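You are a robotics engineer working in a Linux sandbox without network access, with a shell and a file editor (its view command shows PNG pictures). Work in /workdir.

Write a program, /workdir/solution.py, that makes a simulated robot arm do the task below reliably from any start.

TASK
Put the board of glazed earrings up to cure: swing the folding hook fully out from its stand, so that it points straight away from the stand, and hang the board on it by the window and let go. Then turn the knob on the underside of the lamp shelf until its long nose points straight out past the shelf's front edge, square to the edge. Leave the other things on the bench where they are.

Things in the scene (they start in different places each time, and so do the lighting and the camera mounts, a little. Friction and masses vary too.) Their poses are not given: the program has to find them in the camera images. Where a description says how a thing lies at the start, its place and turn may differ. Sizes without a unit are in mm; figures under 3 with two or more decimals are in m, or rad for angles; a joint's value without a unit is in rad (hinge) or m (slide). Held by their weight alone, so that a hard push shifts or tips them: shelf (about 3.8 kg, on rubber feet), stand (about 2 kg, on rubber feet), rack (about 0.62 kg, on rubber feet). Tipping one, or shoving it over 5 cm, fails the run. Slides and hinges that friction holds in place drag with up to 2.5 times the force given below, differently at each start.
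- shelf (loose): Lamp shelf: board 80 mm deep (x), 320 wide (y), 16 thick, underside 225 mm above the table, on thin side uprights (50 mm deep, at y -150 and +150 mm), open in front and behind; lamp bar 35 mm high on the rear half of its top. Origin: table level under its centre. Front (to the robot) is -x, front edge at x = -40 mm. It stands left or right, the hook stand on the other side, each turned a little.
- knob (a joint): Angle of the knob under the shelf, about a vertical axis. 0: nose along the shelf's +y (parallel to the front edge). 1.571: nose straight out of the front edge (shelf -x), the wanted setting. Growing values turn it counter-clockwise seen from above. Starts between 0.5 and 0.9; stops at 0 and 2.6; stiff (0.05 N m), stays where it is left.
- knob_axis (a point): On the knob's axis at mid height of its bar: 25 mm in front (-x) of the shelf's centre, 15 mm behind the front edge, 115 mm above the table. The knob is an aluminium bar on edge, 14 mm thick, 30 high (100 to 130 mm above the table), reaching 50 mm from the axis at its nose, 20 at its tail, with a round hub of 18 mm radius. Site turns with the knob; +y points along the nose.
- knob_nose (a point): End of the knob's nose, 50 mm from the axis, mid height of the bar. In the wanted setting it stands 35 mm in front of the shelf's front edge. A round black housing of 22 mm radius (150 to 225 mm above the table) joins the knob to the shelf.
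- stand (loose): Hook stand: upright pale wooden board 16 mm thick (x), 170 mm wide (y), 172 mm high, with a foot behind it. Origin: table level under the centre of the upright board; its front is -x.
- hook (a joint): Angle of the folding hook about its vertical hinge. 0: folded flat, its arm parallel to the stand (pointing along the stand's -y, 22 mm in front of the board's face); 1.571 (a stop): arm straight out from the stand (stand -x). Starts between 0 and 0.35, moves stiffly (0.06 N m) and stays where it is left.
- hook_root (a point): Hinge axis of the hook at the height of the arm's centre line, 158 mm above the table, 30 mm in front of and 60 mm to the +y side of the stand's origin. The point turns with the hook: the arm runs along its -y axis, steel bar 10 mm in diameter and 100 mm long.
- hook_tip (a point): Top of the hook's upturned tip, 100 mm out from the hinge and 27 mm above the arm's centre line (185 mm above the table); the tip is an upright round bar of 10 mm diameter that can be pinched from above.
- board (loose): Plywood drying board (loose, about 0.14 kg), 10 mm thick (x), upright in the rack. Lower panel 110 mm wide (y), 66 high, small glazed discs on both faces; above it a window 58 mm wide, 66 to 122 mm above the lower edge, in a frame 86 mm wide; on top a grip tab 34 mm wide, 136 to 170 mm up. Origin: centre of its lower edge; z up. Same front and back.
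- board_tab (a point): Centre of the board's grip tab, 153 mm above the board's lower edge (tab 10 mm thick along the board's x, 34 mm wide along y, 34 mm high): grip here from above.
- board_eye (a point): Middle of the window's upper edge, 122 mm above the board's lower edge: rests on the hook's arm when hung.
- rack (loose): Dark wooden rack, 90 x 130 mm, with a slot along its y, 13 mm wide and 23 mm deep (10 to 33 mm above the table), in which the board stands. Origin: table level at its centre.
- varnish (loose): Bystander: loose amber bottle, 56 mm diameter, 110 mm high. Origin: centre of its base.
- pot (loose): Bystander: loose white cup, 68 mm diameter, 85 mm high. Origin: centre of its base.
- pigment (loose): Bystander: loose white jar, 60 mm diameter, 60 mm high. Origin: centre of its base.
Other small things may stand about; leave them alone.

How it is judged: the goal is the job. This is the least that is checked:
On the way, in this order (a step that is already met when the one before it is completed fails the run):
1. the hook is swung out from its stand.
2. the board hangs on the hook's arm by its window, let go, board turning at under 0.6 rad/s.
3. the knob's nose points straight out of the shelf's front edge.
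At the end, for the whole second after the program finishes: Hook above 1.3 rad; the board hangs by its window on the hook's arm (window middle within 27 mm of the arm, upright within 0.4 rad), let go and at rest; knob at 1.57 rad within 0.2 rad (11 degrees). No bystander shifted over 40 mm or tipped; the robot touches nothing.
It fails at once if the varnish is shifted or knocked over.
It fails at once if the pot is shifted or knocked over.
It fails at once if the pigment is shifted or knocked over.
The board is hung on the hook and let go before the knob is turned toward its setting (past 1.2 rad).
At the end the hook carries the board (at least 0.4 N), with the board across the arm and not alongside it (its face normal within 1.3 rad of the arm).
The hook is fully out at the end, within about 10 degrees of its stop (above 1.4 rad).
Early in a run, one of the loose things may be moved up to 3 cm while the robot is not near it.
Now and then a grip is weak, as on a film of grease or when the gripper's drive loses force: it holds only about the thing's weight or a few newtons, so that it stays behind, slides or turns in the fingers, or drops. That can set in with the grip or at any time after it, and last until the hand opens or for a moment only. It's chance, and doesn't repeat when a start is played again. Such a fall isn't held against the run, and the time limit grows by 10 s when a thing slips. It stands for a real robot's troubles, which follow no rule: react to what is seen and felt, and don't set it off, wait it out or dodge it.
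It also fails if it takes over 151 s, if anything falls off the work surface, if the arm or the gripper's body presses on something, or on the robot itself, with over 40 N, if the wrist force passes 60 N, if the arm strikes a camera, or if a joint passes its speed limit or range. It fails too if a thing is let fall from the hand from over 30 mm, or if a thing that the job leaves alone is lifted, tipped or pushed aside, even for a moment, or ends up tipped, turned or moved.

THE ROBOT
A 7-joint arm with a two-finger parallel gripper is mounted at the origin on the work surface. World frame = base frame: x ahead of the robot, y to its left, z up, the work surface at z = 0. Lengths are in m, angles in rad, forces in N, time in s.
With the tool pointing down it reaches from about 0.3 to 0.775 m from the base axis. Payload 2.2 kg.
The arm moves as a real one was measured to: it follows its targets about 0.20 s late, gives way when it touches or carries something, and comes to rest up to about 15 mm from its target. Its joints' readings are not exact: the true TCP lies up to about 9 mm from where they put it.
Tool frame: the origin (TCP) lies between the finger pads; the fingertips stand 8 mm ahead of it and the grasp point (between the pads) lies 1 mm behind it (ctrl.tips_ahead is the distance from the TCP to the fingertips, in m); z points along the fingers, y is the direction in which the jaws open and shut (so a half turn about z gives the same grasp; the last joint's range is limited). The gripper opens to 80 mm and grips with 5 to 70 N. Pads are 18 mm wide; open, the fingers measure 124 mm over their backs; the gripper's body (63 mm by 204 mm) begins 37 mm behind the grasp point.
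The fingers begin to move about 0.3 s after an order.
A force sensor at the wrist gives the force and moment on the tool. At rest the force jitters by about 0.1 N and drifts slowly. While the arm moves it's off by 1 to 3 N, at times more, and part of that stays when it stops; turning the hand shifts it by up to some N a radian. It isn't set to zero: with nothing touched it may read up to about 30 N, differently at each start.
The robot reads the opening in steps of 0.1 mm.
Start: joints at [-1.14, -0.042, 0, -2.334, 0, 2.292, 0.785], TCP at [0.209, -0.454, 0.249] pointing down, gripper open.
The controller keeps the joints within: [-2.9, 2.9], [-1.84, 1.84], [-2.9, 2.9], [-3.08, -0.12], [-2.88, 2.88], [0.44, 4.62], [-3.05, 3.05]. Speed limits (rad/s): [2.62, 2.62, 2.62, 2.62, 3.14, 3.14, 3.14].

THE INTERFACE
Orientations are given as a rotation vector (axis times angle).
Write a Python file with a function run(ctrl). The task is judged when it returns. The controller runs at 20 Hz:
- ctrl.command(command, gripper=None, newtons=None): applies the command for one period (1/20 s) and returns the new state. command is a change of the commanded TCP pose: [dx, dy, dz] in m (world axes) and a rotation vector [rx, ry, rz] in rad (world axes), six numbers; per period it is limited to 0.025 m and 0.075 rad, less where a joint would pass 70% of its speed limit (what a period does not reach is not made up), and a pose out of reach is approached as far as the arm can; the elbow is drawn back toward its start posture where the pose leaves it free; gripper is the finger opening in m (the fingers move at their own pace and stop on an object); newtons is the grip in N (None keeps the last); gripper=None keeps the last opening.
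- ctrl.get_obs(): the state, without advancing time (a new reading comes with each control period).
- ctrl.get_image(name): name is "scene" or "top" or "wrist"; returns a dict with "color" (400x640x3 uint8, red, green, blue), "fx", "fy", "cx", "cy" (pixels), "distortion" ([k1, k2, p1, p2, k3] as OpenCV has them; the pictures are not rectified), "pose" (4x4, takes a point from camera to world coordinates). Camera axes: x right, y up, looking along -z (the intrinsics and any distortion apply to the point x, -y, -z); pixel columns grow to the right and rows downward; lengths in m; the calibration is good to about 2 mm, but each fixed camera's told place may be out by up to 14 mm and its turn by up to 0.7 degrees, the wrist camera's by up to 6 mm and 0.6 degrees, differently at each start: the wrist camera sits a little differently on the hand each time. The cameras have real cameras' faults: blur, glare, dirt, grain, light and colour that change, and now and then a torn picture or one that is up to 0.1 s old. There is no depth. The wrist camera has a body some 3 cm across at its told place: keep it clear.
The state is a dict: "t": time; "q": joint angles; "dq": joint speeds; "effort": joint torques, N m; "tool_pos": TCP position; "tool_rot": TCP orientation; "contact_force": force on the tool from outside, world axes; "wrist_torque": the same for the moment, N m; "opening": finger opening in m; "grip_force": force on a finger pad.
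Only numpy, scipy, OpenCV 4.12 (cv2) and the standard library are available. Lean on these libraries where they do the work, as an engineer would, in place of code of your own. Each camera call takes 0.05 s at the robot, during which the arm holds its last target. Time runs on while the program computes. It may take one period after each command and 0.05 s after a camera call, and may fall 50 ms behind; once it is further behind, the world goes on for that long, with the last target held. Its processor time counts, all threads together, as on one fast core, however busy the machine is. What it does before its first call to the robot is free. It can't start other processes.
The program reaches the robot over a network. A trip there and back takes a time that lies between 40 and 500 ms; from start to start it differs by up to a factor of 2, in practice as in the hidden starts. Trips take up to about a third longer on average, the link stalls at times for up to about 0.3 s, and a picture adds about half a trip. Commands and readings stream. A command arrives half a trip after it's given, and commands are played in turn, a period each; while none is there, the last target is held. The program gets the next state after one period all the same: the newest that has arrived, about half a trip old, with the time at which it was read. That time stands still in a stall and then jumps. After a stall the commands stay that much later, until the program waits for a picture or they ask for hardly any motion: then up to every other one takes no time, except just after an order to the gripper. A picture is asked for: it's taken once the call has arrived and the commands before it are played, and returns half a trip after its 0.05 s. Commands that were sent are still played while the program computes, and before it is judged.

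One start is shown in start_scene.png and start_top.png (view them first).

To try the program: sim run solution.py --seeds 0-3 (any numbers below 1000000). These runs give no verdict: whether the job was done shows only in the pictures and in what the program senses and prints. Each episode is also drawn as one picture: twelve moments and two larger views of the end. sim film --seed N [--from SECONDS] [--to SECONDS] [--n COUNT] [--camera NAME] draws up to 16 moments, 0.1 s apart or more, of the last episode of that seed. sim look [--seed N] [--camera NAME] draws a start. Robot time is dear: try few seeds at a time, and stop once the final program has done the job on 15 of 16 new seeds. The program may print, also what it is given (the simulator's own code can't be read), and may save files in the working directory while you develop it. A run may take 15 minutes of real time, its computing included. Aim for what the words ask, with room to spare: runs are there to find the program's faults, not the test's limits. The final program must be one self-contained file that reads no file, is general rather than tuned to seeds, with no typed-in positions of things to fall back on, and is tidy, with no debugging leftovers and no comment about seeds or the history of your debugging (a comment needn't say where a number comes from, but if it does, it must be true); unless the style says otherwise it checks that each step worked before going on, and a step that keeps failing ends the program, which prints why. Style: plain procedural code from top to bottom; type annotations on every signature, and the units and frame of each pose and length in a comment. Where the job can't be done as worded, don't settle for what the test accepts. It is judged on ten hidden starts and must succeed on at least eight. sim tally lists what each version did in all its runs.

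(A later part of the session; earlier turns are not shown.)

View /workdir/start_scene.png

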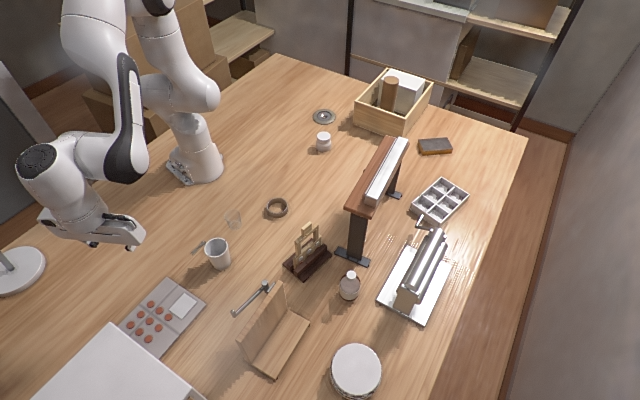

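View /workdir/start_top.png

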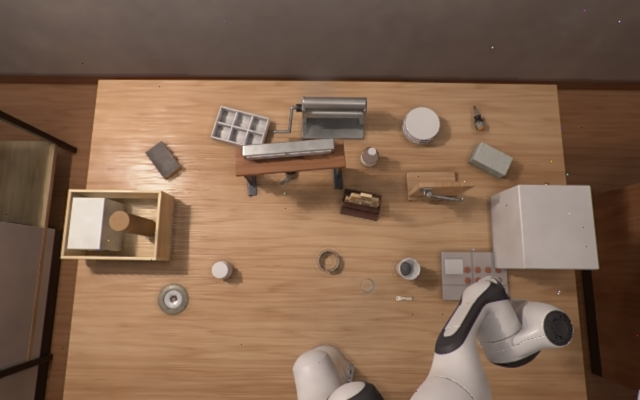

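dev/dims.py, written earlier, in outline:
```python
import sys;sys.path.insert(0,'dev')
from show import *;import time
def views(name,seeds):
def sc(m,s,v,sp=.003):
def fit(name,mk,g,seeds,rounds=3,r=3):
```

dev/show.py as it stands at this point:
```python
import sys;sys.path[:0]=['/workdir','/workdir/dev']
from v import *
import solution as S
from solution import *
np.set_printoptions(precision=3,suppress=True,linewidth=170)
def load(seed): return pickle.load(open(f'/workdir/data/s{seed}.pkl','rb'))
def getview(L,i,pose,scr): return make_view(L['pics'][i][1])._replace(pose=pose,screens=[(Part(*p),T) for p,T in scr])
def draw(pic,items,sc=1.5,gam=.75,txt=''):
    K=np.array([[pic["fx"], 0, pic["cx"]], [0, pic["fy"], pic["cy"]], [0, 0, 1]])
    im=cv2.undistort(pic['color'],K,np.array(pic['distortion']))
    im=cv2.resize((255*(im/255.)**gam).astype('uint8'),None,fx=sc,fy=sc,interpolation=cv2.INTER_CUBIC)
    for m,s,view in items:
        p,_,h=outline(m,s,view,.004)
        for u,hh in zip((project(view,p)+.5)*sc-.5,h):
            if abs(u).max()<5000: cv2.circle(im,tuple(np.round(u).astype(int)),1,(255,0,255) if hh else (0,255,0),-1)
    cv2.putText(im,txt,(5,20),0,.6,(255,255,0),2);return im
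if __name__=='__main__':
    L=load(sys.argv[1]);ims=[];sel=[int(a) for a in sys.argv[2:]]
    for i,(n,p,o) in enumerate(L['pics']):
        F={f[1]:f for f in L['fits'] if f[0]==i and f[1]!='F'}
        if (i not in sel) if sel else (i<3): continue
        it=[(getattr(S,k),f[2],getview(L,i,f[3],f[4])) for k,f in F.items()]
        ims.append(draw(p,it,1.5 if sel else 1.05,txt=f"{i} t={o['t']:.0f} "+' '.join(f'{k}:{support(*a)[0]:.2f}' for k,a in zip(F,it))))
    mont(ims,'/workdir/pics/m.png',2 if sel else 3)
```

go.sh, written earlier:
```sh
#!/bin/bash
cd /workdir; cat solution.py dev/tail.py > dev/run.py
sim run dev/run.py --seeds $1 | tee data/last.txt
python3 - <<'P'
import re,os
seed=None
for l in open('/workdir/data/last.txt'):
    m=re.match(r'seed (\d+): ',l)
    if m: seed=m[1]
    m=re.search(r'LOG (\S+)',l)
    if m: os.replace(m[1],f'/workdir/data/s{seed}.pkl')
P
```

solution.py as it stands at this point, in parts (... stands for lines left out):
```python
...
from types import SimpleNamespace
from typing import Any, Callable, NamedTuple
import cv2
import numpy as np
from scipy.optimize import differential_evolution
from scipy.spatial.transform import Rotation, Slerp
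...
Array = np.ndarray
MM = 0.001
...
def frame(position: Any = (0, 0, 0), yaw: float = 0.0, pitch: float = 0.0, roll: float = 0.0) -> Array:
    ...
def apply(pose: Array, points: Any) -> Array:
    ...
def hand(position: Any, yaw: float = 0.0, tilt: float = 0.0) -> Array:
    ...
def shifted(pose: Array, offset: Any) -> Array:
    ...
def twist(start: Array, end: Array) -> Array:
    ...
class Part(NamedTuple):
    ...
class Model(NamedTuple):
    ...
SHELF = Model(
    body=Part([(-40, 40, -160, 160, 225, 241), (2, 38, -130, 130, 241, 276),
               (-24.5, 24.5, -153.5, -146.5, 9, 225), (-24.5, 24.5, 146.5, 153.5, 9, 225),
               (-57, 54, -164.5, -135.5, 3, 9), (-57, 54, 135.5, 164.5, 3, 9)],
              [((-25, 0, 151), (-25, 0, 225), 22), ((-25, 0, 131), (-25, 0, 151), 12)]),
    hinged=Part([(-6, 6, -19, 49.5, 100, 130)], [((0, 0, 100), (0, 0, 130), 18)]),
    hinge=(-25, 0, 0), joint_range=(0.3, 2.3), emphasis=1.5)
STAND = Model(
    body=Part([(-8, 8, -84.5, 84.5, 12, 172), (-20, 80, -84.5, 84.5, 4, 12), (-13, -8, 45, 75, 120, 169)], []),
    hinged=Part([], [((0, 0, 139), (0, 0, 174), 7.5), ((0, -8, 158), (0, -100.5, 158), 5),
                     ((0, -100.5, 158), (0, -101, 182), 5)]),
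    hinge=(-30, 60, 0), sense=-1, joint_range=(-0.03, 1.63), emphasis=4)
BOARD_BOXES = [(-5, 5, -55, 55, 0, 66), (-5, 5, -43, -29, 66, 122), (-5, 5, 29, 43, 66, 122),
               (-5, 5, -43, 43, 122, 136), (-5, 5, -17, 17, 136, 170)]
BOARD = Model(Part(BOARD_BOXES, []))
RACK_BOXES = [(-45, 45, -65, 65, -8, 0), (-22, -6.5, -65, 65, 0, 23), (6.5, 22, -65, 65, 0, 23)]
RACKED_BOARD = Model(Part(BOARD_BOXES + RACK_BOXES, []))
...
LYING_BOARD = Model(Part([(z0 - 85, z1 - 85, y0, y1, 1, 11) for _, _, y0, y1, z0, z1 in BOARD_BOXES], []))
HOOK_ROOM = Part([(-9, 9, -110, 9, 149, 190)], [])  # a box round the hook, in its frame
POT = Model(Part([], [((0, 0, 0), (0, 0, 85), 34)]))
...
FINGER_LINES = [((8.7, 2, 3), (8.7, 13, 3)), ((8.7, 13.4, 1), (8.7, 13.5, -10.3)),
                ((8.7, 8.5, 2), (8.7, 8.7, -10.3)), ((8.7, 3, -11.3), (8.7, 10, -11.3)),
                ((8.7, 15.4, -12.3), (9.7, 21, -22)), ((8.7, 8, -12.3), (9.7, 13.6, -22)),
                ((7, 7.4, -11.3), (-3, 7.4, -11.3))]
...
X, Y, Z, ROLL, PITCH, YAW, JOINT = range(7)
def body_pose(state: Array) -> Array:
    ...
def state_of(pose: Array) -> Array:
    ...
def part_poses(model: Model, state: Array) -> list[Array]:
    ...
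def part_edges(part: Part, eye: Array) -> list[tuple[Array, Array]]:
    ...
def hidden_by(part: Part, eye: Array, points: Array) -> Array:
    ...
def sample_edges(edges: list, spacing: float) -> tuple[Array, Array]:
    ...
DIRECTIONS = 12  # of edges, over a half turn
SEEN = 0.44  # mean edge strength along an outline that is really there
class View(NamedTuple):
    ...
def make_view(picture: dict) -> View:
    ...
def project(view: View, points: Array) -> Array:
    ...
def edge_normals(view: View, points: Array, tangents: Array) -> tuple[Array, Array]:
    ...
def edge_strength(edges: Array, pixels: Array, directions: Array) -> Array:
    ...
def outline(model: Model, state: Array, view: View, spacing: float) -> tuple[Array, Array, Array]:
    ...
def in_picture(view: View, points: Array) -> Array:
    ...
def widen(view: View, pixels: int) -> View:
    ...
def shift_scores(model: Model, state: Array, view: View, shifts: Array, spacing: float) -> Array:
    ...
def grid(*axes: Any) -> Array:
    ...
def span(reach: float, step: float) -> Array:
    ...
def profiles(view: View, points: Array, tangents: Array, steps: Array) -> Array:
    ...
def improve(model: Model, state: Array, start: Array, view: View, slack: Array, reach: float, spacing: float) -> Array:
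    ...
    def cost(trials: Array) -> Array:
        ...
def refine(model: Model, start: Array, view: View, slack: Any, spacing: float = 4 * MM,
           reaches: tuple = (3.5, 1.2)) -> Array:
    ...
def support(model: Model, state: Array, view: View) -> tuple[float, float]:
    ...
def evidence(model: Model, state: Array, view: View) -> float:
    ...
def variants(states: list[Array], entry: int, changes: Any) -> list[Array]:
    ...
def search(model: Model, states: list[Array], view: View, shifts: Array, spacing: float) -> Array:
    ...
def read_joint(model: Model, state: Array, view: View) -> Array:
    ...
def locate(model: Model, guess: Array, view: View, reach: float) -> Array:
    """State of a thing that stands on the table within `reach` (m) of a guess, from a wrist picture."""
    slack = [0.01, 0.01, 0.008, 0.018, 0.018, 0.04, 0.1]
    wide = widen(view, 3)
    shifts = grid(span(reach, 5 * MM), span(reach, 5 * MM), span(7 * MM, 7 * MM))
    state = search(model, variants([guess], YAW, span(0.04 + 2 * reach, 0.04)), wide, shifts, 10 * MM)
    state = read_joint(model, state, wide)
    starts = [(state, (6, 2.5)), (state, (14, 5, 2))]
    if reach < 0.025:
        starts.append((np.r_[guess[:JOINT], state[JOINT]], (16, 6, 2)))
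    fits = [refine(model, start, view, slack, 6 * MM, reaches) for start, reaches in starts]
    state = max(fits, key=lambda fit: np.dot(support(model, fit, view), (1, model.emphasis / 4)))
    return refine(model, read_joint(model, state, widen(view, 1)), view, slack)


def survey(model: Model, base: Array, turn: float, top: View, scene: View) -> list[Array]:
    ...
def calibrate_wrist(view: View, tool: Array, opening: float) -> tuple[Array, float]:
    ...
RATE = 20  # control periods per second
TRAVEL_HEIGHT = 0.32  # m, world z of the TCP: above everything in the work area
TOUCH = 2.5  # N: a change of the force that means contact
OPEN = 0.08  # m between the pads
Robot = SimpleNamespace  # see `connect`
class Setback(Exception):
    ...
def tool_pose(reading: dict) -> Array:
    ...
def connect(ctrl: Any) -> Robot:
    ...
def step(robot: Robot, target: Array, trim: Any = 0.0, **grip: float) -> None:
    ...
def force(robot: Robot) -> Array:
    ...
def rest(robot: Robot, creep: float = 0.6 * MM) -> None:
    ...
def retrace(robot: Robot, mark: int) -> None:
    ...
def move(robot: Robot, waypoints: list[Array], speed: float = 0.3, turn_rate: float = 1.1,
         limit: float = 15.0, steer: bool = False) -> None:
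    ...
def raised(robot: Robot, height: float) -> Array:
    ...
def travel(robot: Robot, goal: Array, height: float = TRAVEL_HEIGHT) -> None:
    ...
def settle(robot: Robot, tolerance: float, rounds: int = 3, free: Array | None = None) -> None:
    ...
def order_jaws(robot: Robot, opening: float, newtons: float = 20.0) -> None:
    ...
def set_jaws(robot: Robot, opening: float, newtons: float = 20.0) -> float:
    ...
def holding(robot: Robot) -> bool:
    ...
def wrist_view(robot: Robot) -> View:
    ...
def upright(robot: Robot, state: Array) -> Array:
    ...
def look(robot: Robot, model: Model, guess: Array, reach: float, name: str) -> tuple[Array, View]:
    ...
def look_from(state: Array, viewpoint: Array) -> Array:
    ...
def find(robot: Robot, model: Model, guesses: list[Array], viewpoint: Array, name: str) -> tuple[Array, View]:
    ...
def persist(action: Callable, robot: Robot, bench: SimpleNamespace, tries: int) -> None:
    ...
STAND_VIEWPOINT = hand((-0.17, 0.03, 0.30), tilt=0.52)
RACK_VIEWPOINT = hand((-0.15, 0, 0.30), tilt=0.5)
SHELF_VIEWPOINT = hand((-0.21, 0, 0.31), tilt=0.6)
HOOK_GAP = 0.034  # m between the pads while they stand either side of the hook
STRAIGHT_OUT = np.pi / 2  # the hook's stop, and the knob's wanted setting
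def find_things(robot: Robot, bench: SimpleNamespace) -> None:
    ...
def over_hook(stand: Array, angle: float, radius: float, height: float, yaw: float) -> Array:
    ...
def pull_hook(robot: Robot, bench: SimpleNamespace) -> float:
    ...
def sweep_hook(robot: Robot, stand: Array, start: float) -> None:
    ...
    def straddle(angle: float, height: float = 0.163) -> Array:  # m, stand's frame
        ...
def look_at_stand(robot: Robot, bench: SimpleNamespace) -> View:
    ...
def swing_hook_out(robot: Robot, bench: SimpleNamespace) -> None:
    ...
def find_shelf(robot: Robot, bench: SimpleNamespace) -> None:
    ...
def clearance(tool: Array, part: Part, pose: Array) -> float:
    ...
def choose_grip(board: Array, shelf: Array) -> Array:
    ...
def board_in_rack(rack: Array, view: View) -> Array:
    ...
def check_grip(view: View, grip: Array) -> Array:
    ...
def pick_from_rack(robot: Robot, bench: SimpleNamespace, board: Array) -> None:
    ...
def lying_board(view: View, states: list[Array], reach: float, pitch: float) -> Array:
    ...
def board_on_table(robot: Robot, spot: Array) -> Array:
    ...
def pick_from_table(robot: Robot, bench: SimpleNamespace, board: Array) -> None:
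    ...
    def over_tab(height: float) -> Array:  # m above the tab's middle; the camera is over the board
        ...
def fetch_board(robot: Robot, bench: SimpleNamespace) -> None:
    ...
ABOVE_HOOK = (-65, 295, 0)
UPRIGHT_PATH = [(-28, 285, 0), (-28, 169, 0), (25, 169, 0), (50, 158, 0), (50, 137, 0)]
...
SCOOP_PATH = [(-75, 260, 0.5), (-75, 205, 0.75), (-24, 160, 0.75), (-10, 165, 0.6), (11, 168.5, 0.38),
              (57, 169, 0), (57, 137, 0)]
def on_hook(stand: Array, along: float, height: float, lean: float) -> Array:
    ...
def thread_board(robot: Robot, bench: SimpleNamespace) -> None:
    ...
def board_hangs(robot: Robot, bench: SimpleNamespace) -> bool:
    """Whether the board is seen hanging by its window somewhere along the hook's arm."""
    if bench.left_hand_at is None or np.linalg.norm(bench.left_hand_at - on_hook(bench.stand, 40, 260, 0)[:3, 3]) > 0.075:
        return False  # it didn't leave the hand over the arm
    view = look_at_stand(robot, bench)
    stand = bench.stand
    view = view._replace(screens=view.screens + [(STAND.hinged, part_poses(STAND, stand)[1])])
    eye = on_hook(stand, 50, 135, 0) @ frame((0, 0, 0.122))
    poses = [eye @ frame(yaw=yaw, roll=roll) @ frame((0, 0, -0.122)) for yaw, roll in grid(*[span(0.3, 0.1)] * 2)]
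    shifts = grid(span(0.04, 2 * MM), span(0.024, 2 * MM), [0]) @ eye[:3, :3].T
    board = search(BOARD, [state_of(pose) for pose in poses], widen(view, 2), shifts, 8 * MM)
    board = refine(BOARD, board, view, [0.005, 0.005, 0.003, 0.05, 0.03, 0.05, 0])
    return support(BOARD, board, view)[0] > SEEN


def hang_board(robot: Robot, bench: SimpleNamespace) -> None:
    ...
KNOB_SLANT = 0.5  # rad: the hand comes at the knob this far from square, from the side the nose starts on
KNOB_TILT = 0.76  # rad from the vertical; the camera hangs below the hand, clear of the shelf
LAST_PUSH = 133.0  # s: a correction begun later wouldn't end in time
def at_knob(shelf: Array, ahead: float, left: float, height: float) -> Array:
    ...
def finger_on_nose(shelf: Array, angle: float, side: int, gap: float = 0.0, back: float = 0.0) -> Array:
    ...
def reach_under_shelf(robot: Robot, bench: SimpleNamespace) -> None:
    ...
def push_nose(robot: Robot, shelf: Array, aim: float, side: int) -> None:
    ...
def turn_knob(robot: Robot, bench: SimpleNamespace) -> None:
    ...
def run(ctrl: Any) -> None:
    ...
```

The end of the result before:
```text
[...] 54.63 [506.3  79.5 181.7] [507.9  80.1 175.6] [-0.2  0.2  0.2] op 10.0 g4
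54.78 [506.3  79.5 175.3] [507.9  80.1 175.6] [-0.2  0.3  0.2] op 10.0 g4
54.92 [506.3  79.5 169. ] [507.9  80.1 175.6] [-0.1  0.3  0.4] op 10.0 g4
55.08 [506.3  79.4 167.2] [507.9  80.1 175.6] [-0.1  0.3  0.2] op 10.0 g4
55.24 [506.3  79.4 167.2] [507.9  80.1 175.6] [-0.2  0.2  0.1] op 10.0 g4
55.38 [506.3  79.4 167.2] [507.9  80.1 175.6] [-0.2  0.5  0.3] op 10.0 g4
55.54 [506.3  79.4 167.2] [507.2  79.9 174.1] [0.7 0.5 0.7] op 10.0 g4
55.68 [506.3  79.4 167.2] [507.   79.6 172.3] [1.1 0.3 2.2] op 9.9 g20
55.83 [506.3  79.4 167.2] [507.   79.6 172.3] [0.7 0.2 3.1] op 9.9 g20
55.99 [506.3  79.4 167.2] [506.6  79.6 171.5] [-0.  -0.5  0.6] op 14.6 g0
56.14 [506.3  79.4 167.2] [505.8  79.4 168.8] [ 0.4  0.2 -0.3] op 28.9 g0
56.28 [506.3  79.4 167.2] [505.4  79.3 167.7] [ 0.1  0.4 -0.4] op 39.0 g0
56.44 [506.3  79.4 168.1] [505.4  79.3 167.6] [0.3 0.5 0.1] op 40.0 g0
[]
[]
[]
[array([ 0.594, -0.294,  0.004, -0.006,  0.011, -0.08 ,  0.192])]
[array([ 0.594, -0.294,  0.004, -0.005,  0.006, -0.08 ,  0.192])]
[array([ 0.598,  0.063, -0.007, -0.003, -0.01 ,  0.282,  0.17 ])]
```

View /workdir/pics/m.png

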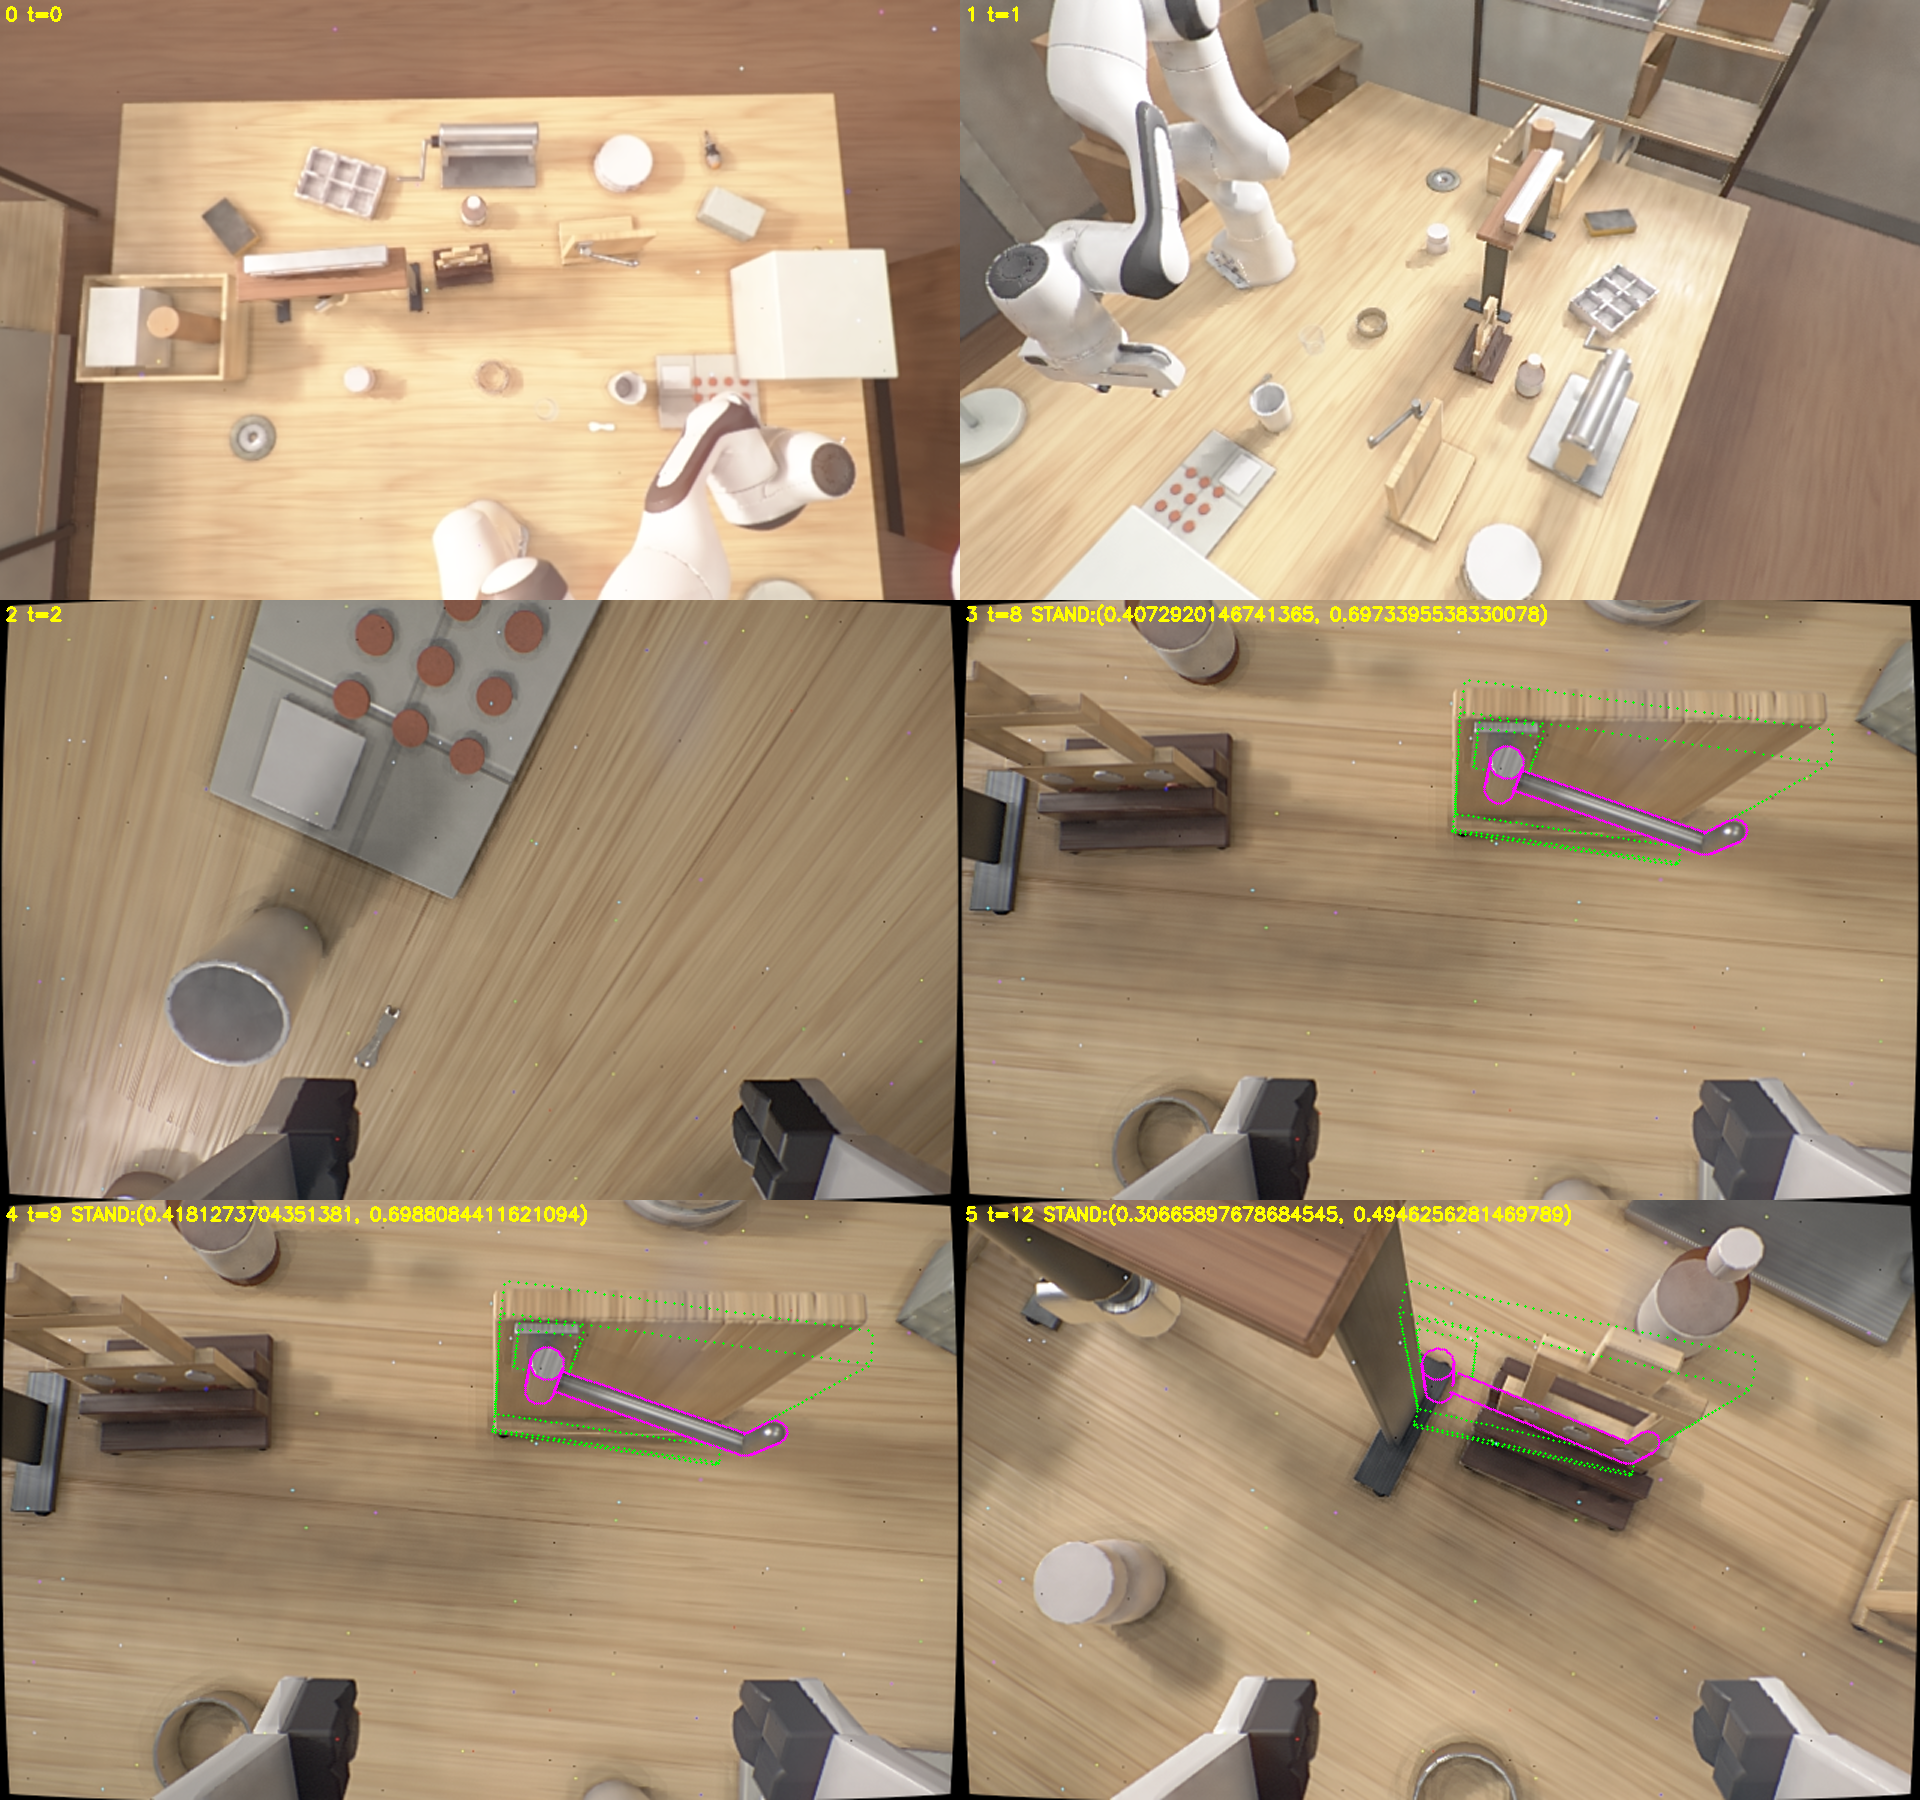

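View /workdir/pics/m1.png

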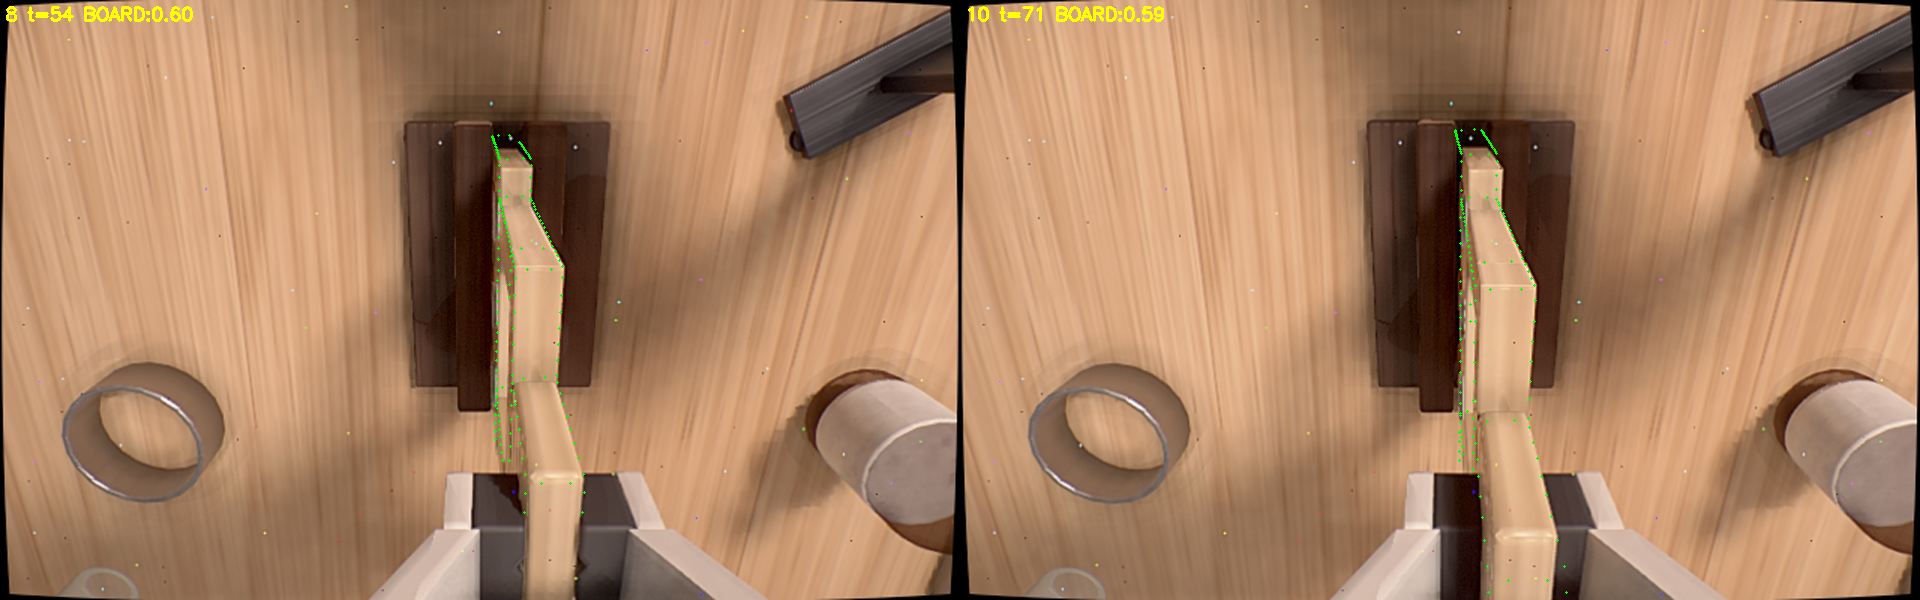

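```bash
cd /workdir && cat > dev/bench.py <<'E'
import sys;sys.path.insert(0,'dev')
from dims import *
from multiprocessing import Pool
import glob,re
def one(sd):
    rng=np.random.default_rng(sd);out=[]
    for name,prior in (('STAND',.17),('SHELF',.7),('RACKED_BOARD',0)):
        m=getattr(S,name);W=views(name,[sd])
        if sd==103:
            if name!='STAND': continue
            W=W[:1];v=W[0][0];W=[(v,refine(m,np.array([.6,-.295,.002,0,0,.02,.31]),v,[.01,.01,.008,.018,.018,.04,.1],reaches=(12,4,1.2)),0)]
        for k,(v,s,_) in enumerate(W):
            if support(m,s,v)[0]<.5: continue
            far=k==0 or name=='RACKED_BOARD'
            for n in range(4 if far else 2):
                g=s.copy();g[3:5]=0;g[2]=.01*(name=='RACKED_BOARD')
                if far: g+=rng.uniform(-1,1,7)*[.035,.035,0,0,0,.1,0];g[6]=prior+rng.uniform(-.1,.1);r=.07
                elif name=='STAND': g+=rng.uniform(-1,1,7)*[.012,.012,0,0,0,.03,0];g[6]=g[6] if g[6]<1 or n else .2;r=.035
                else: g+=rng.uniform(-1,1,7)*[.007,.007,0,0,0,.025,0];g[6]=.7;r=.012
                t=time.process_time();f=S.locate(m,g,v,r);t=time.process_time()-t
                d=f-s;c=np.linalg.norm(apply(body_pose(f),[-.03,0,.15])-apply(body_pose(s),[-.03,0,.15]))
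                bad=c>.005 or abs(d[5])>.03 or (name!='RACKED_BOARD' and abs(d[6])>.08)
                out.append((name,far,bad,t))
                if bad: print(sd,name,k,d,np.round(support(m,f,v),2),np.round(support(m,s,v),2))
    return out
if __name__=='__main__':
    seeds=[int(re.search(r's(\d+)',f[5:])[1]) for f in glob.glob('data/s*.pkl')];seeds=[s for s in seeds if s not in(2,3)]
    R=sum(Pool(8).map(one,seeds),[])
    for key in sorted({r[:2] for r in R}):
        q=[r for r in R if r[:2]==key];print(key,len(q),sum(r[2] for r in q),round(np.mean([r[3] for r in q]),2))
E
nproc; OMP_NUM_THREADS=1 python3 dev/bench.py
```

```text
4
103 STAND 0 [-0.01  -0.003  0.     0.     0.013 -0.129 -0.127] [0.41 0.7 ] [0.57 0.7 ]
103 STAND 0 [-0.01  -0.003  0.     0.001  0.013 -0.128 -0.126] [0.41 0.7 ] [0.57 0.7 ]
100 STAND 0 [ 0.001  0.002 -0.02  -0.002  0.025 -0.109 -0.103] [0.46 0.63] [0.64 0.69]
('RACKED_BOARD', True) 52 0 0.45
('SHELF', False) 38 0 0.95
('SHELF', True) 48 0 1.02
('STAND', False) 84 0 0.64
('STAND', True) 52 3 0.72
```

```bash
cd /workdir && python3 - <<'E'
s=open('solution.py').read()
def rep(a,b):
    global s
    assert s.count(a)==1,(s.count(a),a)
    s=s.replace(a,b)
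rep('''    state = search(model, variants([guess], YAW, span(0.04 + 2 * reach, 0.04)), wide, shifts, 10 * MM)
    state = read_joint(model, state, wide)
    starts = [(state, (6, 2.5)), (state, (14, 5, 2))]
    if reach < 0.025:
        starts.append((np.r_[guess[:JOINT], state[JOINT]], (16, 6, 2)))
''','''    turned = variants([guess], YAW, span(0.04 + 2 * reach, 0.04))
    state = read_joint(model, search(model, turned, wide, shifts, 10 * MM), wide)
    starts = [(state, (6, 2.5)), (state, (14, 5, 2))]
    if reach < 0.025:
        starts.append((np.r_[guess[:JOINT], state[JOINT]], (16, 6, 2)))
    elif model.joint_range:  # a wrongly guessed joint draws the body round with it
        starts.append((read_joint(model, search(Model(model.body), turned, wide, shifts, 10 * MM), wide), (9, 3)))
''')
rep('''    if bench.left_hand_at is None or np.linalg.norm(bench.left_hand_at - on_hook(bench.stand, 40, 260, 0)[:3, 3]) > 0.075:
        return False  # it didn't leave the hand over the arm
''','''    over_arm = on_hook(bench.stand, 40, 260, 0)[:3, 3]
    if bench.left_hand_at is None or np.linalg.norm(bench.left_hand_at - over_arm) > 0.075:
        return False
''')
open('solution.py','w').write(s)
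E
sed -i 's/range(4 if far else 2)/range((12 if name=="STAND" else 3) if far else 2)/;s/Pool(8)/Pool(4)/' dev/bench.py; OMP_NUM_THREADS=1 python3 dev/bench.py
```

```text
('RACKED_BOARD', True) 39 0 0.41
('SHELF', False) 38 0 0.84
('SHELF', True) 36 0 1.29
('STAND', False) 84 0 0.72
('STAND', True) 156 0 0.83
```

```bash
cd /workdir && awk 'length>120' solution.py; sim run solution.py --seeds 110-113
```

```text
seed 110: ran (91.87 s, 10.05 s of it while the program computed)
  peaks (forces smoothed over 0.04 s; joint_speed as a share of its limit): {'wrist_N': 6.32, 'joint_speed': 0.57}
  printed:
    Done: hook at 1.57 rad, board hung, knob at 1.55 rad.
seed 111: ran (91.39 s, 9.26 s of it while the program computed)
  peaks (forces smoothed over 0.04 s; joint_speed as a share of its limit): {'wrist_N': 6.48, 'joint_speed': 0.7}
  printed:
    Done: hook at 1.56 rad, board hung, knob at 1.52 rad.
seed 112: ran (107.89 s, 10.51 s of it while the program computed)
  peaks (forces smoothed over 0.04 s; joint_speed as a share of its limit): {'wrist_N': 6.71, 'joint_speed': 0.71}
  printed:
    Done: hook at 1.58 rad, board hung, knob at 1.52 rad.
seed 113: ran (133.32 s, 10.89 s of it while the program computed)
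  peaks (forces smoothed over 0.04 s; joint_speed as a share of its limit): {'wrist_N': 8.85, 'joint_speed': 0.7}
  printed:
    Done: hook at 1.57 rad, board hung, knob at 1.64 rad.
seed 110 drawn, picture: /workdir/pics/film_55_110.png
seed 111 drawn, picture: /workdir/pics/film_55_111.png
seed 112 drawn, picture: /workdir/pics/film_55_112.png
seed 113 drawn, picture: /workdir/pics/film_55_113.png
4 run
```

View /workdir/pics/film_55_113.png

```bash
cd /workdir && sim tally | tail -4; sim run solution.py --seeds 114-117
```

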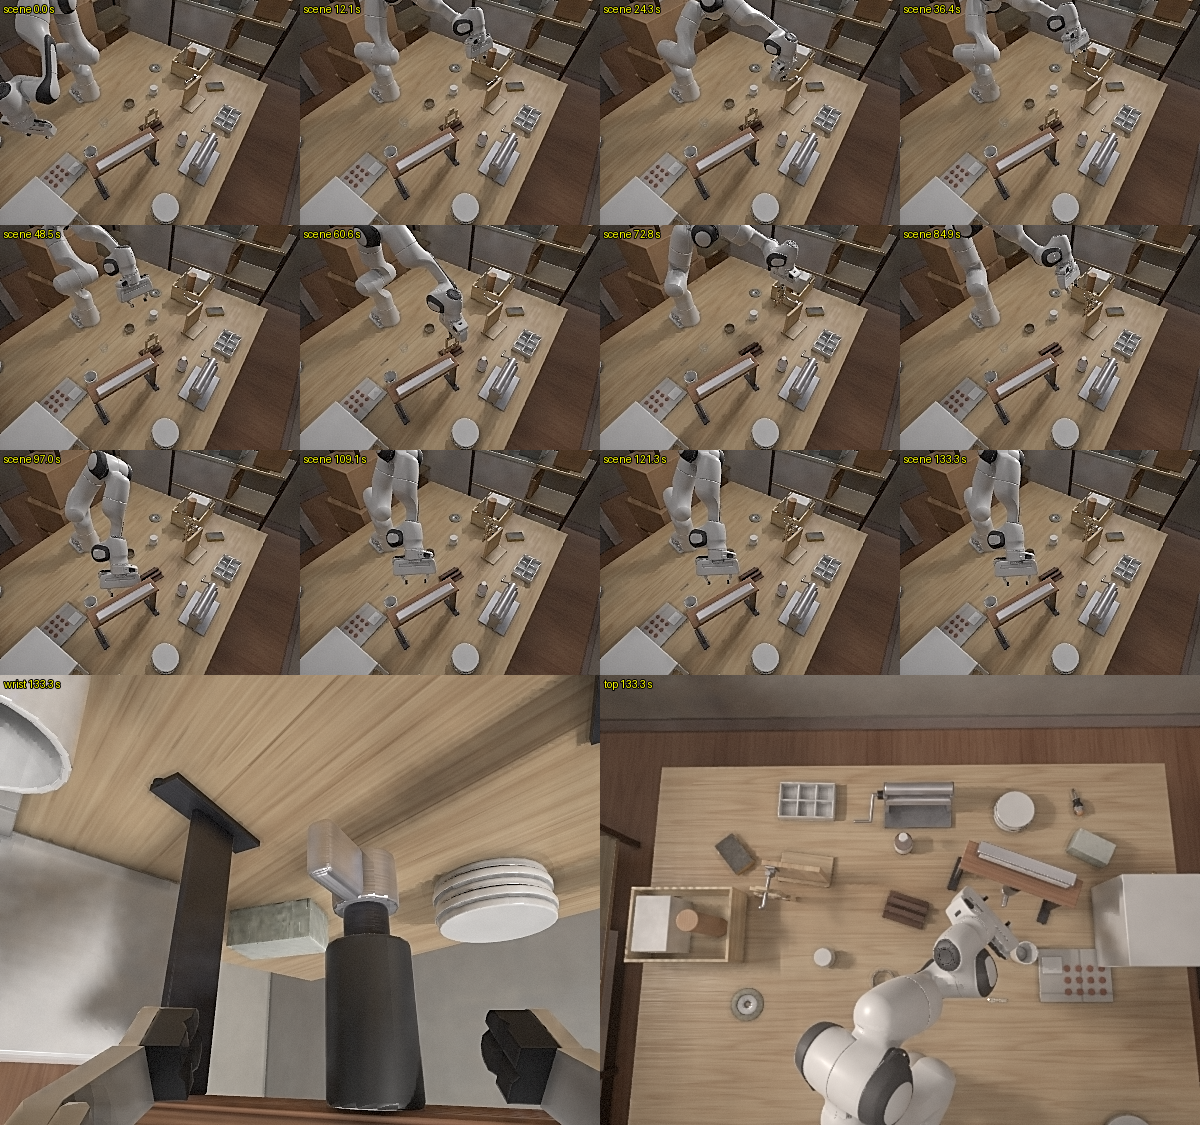

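```text
version 8, dev/run.py: 2 runs, on seeds 101-102; peak wrist force 26 N, highest fall 145 mm, largest shift of a thing to be left alone 12 mm
version 9, dev/run.py: 1 runs, on seeds 101; peak wrist force 10 N, highest fall 157 mm, largest shift of a thing to be left alone 0 mm
version 10, dev/run.py: 4 runs, on seeds 103-106; peak wrist force 7 N, highest fall 0 mm, largest shift of a thing to be left alone 3 mm
version 11, solution.py as it stands: 4 runs, on seeds 110-113; peak wrist force 9 N, highest fall 0 mm, largest shift of a thing to be left alone 2 mm
seed 114: ran (103.92 s, 16.55 s of it while the program computed)
  peaks (forces smoothed over 0.04 s; joint_speed as a share of its limit): {'wrist_N': 3.72, 'joint_speed': 0.71}
  printed:
    hang_board: the board doesn't hang on the hook
    hang_board: the board isn't seen lying on the table
    hang_board: the board isn't seen lying on the table
    hang_board: the board isn't seen lying on the table
    Stopped: hang_board failed 4 times.
seed 115: ran (109.94 s, 10.4 s of it while the program computed)
  peaks (forces smoothed over 0.04 s; joint_speed as a share of its limit): {'wrist_N': 3.93, 'joint_speed': 0.65}
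  printed:
    Done: hook at 1.57 rad, board hung, knob at 1.60 rad.
seed 116: ran (108.59 s, 10.57 s of it while the program computed)
  peaks (forces smoothed over 0.04 s; joint_speed as a share of its limit): {'wrist_N': 7.78, 'joint_speed': 0.7}
  printed:
    Done: hook at 1.57 rad, board hung, knob at 1.55 rad.
seed 117: ran (100.16 s, 9.62 s of it while the program computed)
  peaks (forces smoothed over 0.04 s; joint_speed as a share of its limit): {'wrist_N': 6.17, 'joint_speed': 0.7}
  printed:
    Done: hook at 1.57 rad, board hung, knob at 1.56 rad.
seed 114 drawn, picture: /workdir/pics/film_59_114.png
seed 115 drawn, picture: /workdir/pics/film_59_115.png
seed 116 drawn, picture: /workdir/pics/film_59_116.png
seed 117 drawn, picture: /workdir/pics/film_59_117.png
4 run
```

View /workdir/pics/film_59_114.png

```bash
cd /workdir && sim tally | tail -1; dev/go.sh 114; python3 dev/show.py 114 9 10 11 12
```

View /workdir/pics/m.png

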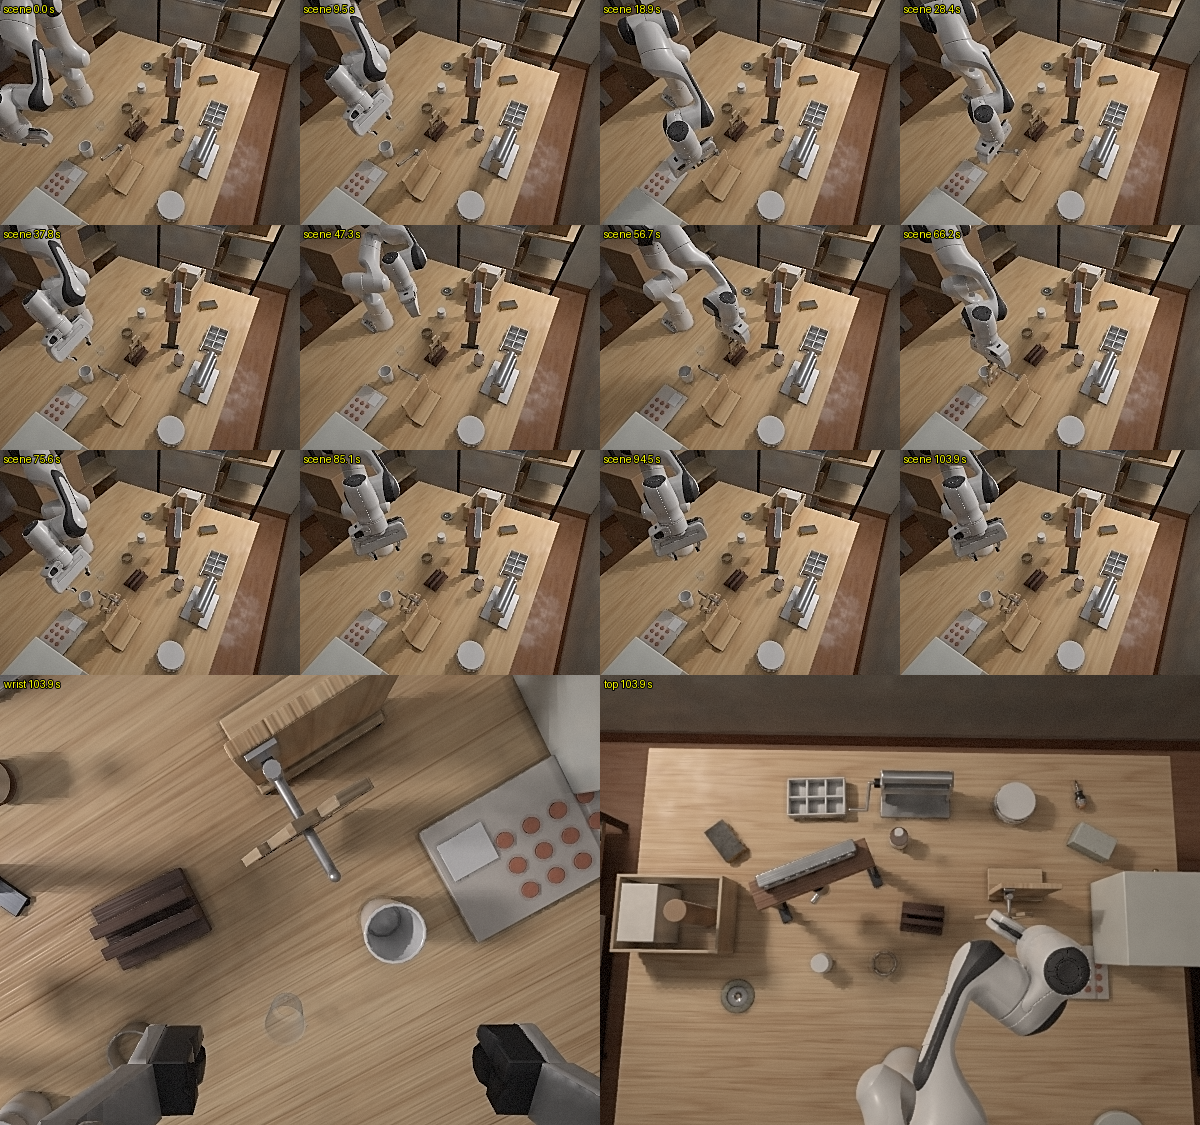

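```text
version 11, solution.py as it stands: 8 runs, on seeds 110-117; peak wrist force 9 N, highest fall 1 mm, largest shift of a thing to be left alone 3 mm
seed 114: ran (101.43 s, 10.54 s of it while the program computed)
  peaks (forces smoothed over 0.04 s; joint_speed as a share of its limit): {'wrist_N': 4.95, 'joint_speed': 0.69}
  printed:
      [7.9] STAND [ 0.533 -0.311  0.001  0.     0.    -0.017  0.325] [0.621 0.714]
    [7.9] pull_hook
      [11.8] STAND [ 0.537 -0.339  0.004  0.     0.     0.     0.327] [0.615 0.732]
      [15.8] STAND [ 0.537 -0.339  0.005  0.     0.    -0.001  0.327] [0.625 0.725]
    [21.7] sweep_hook
      [36.1] STAND [ 0.534 -0.341  0.     0.     0.    -0.014  1.569] [0.595 0.69 ]
      [40.9] SHELF [0.557 0.25  0.001 0.    0.    0.385 0.576] [0.688 0.619]
    [40.9] hang_board
    [40.9] fetch_board
      [45.2] RACKED_BOARD [ 0.457 -0.056  0.011  0.     0.    -0.117  0.006] [0.593 0.   ]
    [45.2] pick_from_rack
    [56.5] thread_board
      [60.5] STAND [ 0.54  -0.344  0.005  0.     0.    -0.006  1.579] [0.612 0.711]
      [75.7] STAND [ 0.534 -0.341  0.001  0.     0.    -0.017  1.565] [0.62  0.681]
    [75.7] reach_under_shelf
    [83.8] turn_knob
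      [84.7] SHELF [0.554 0.255 0.002 0.    0.    0.41  0.528] [0.62  0.562]
      [99.0] SHELF [0.555 0.257 0.004 0.    0.    0.411 1.606] [0.639 0.541]
    Done: hook at 1.56 rad, board hung, knob at 1.61 rad.
    LOG /workdir/data/r_26997229884.pkl
seed 114 drawn, picture: /workdir/pics/film_60_114.png
1 run
```

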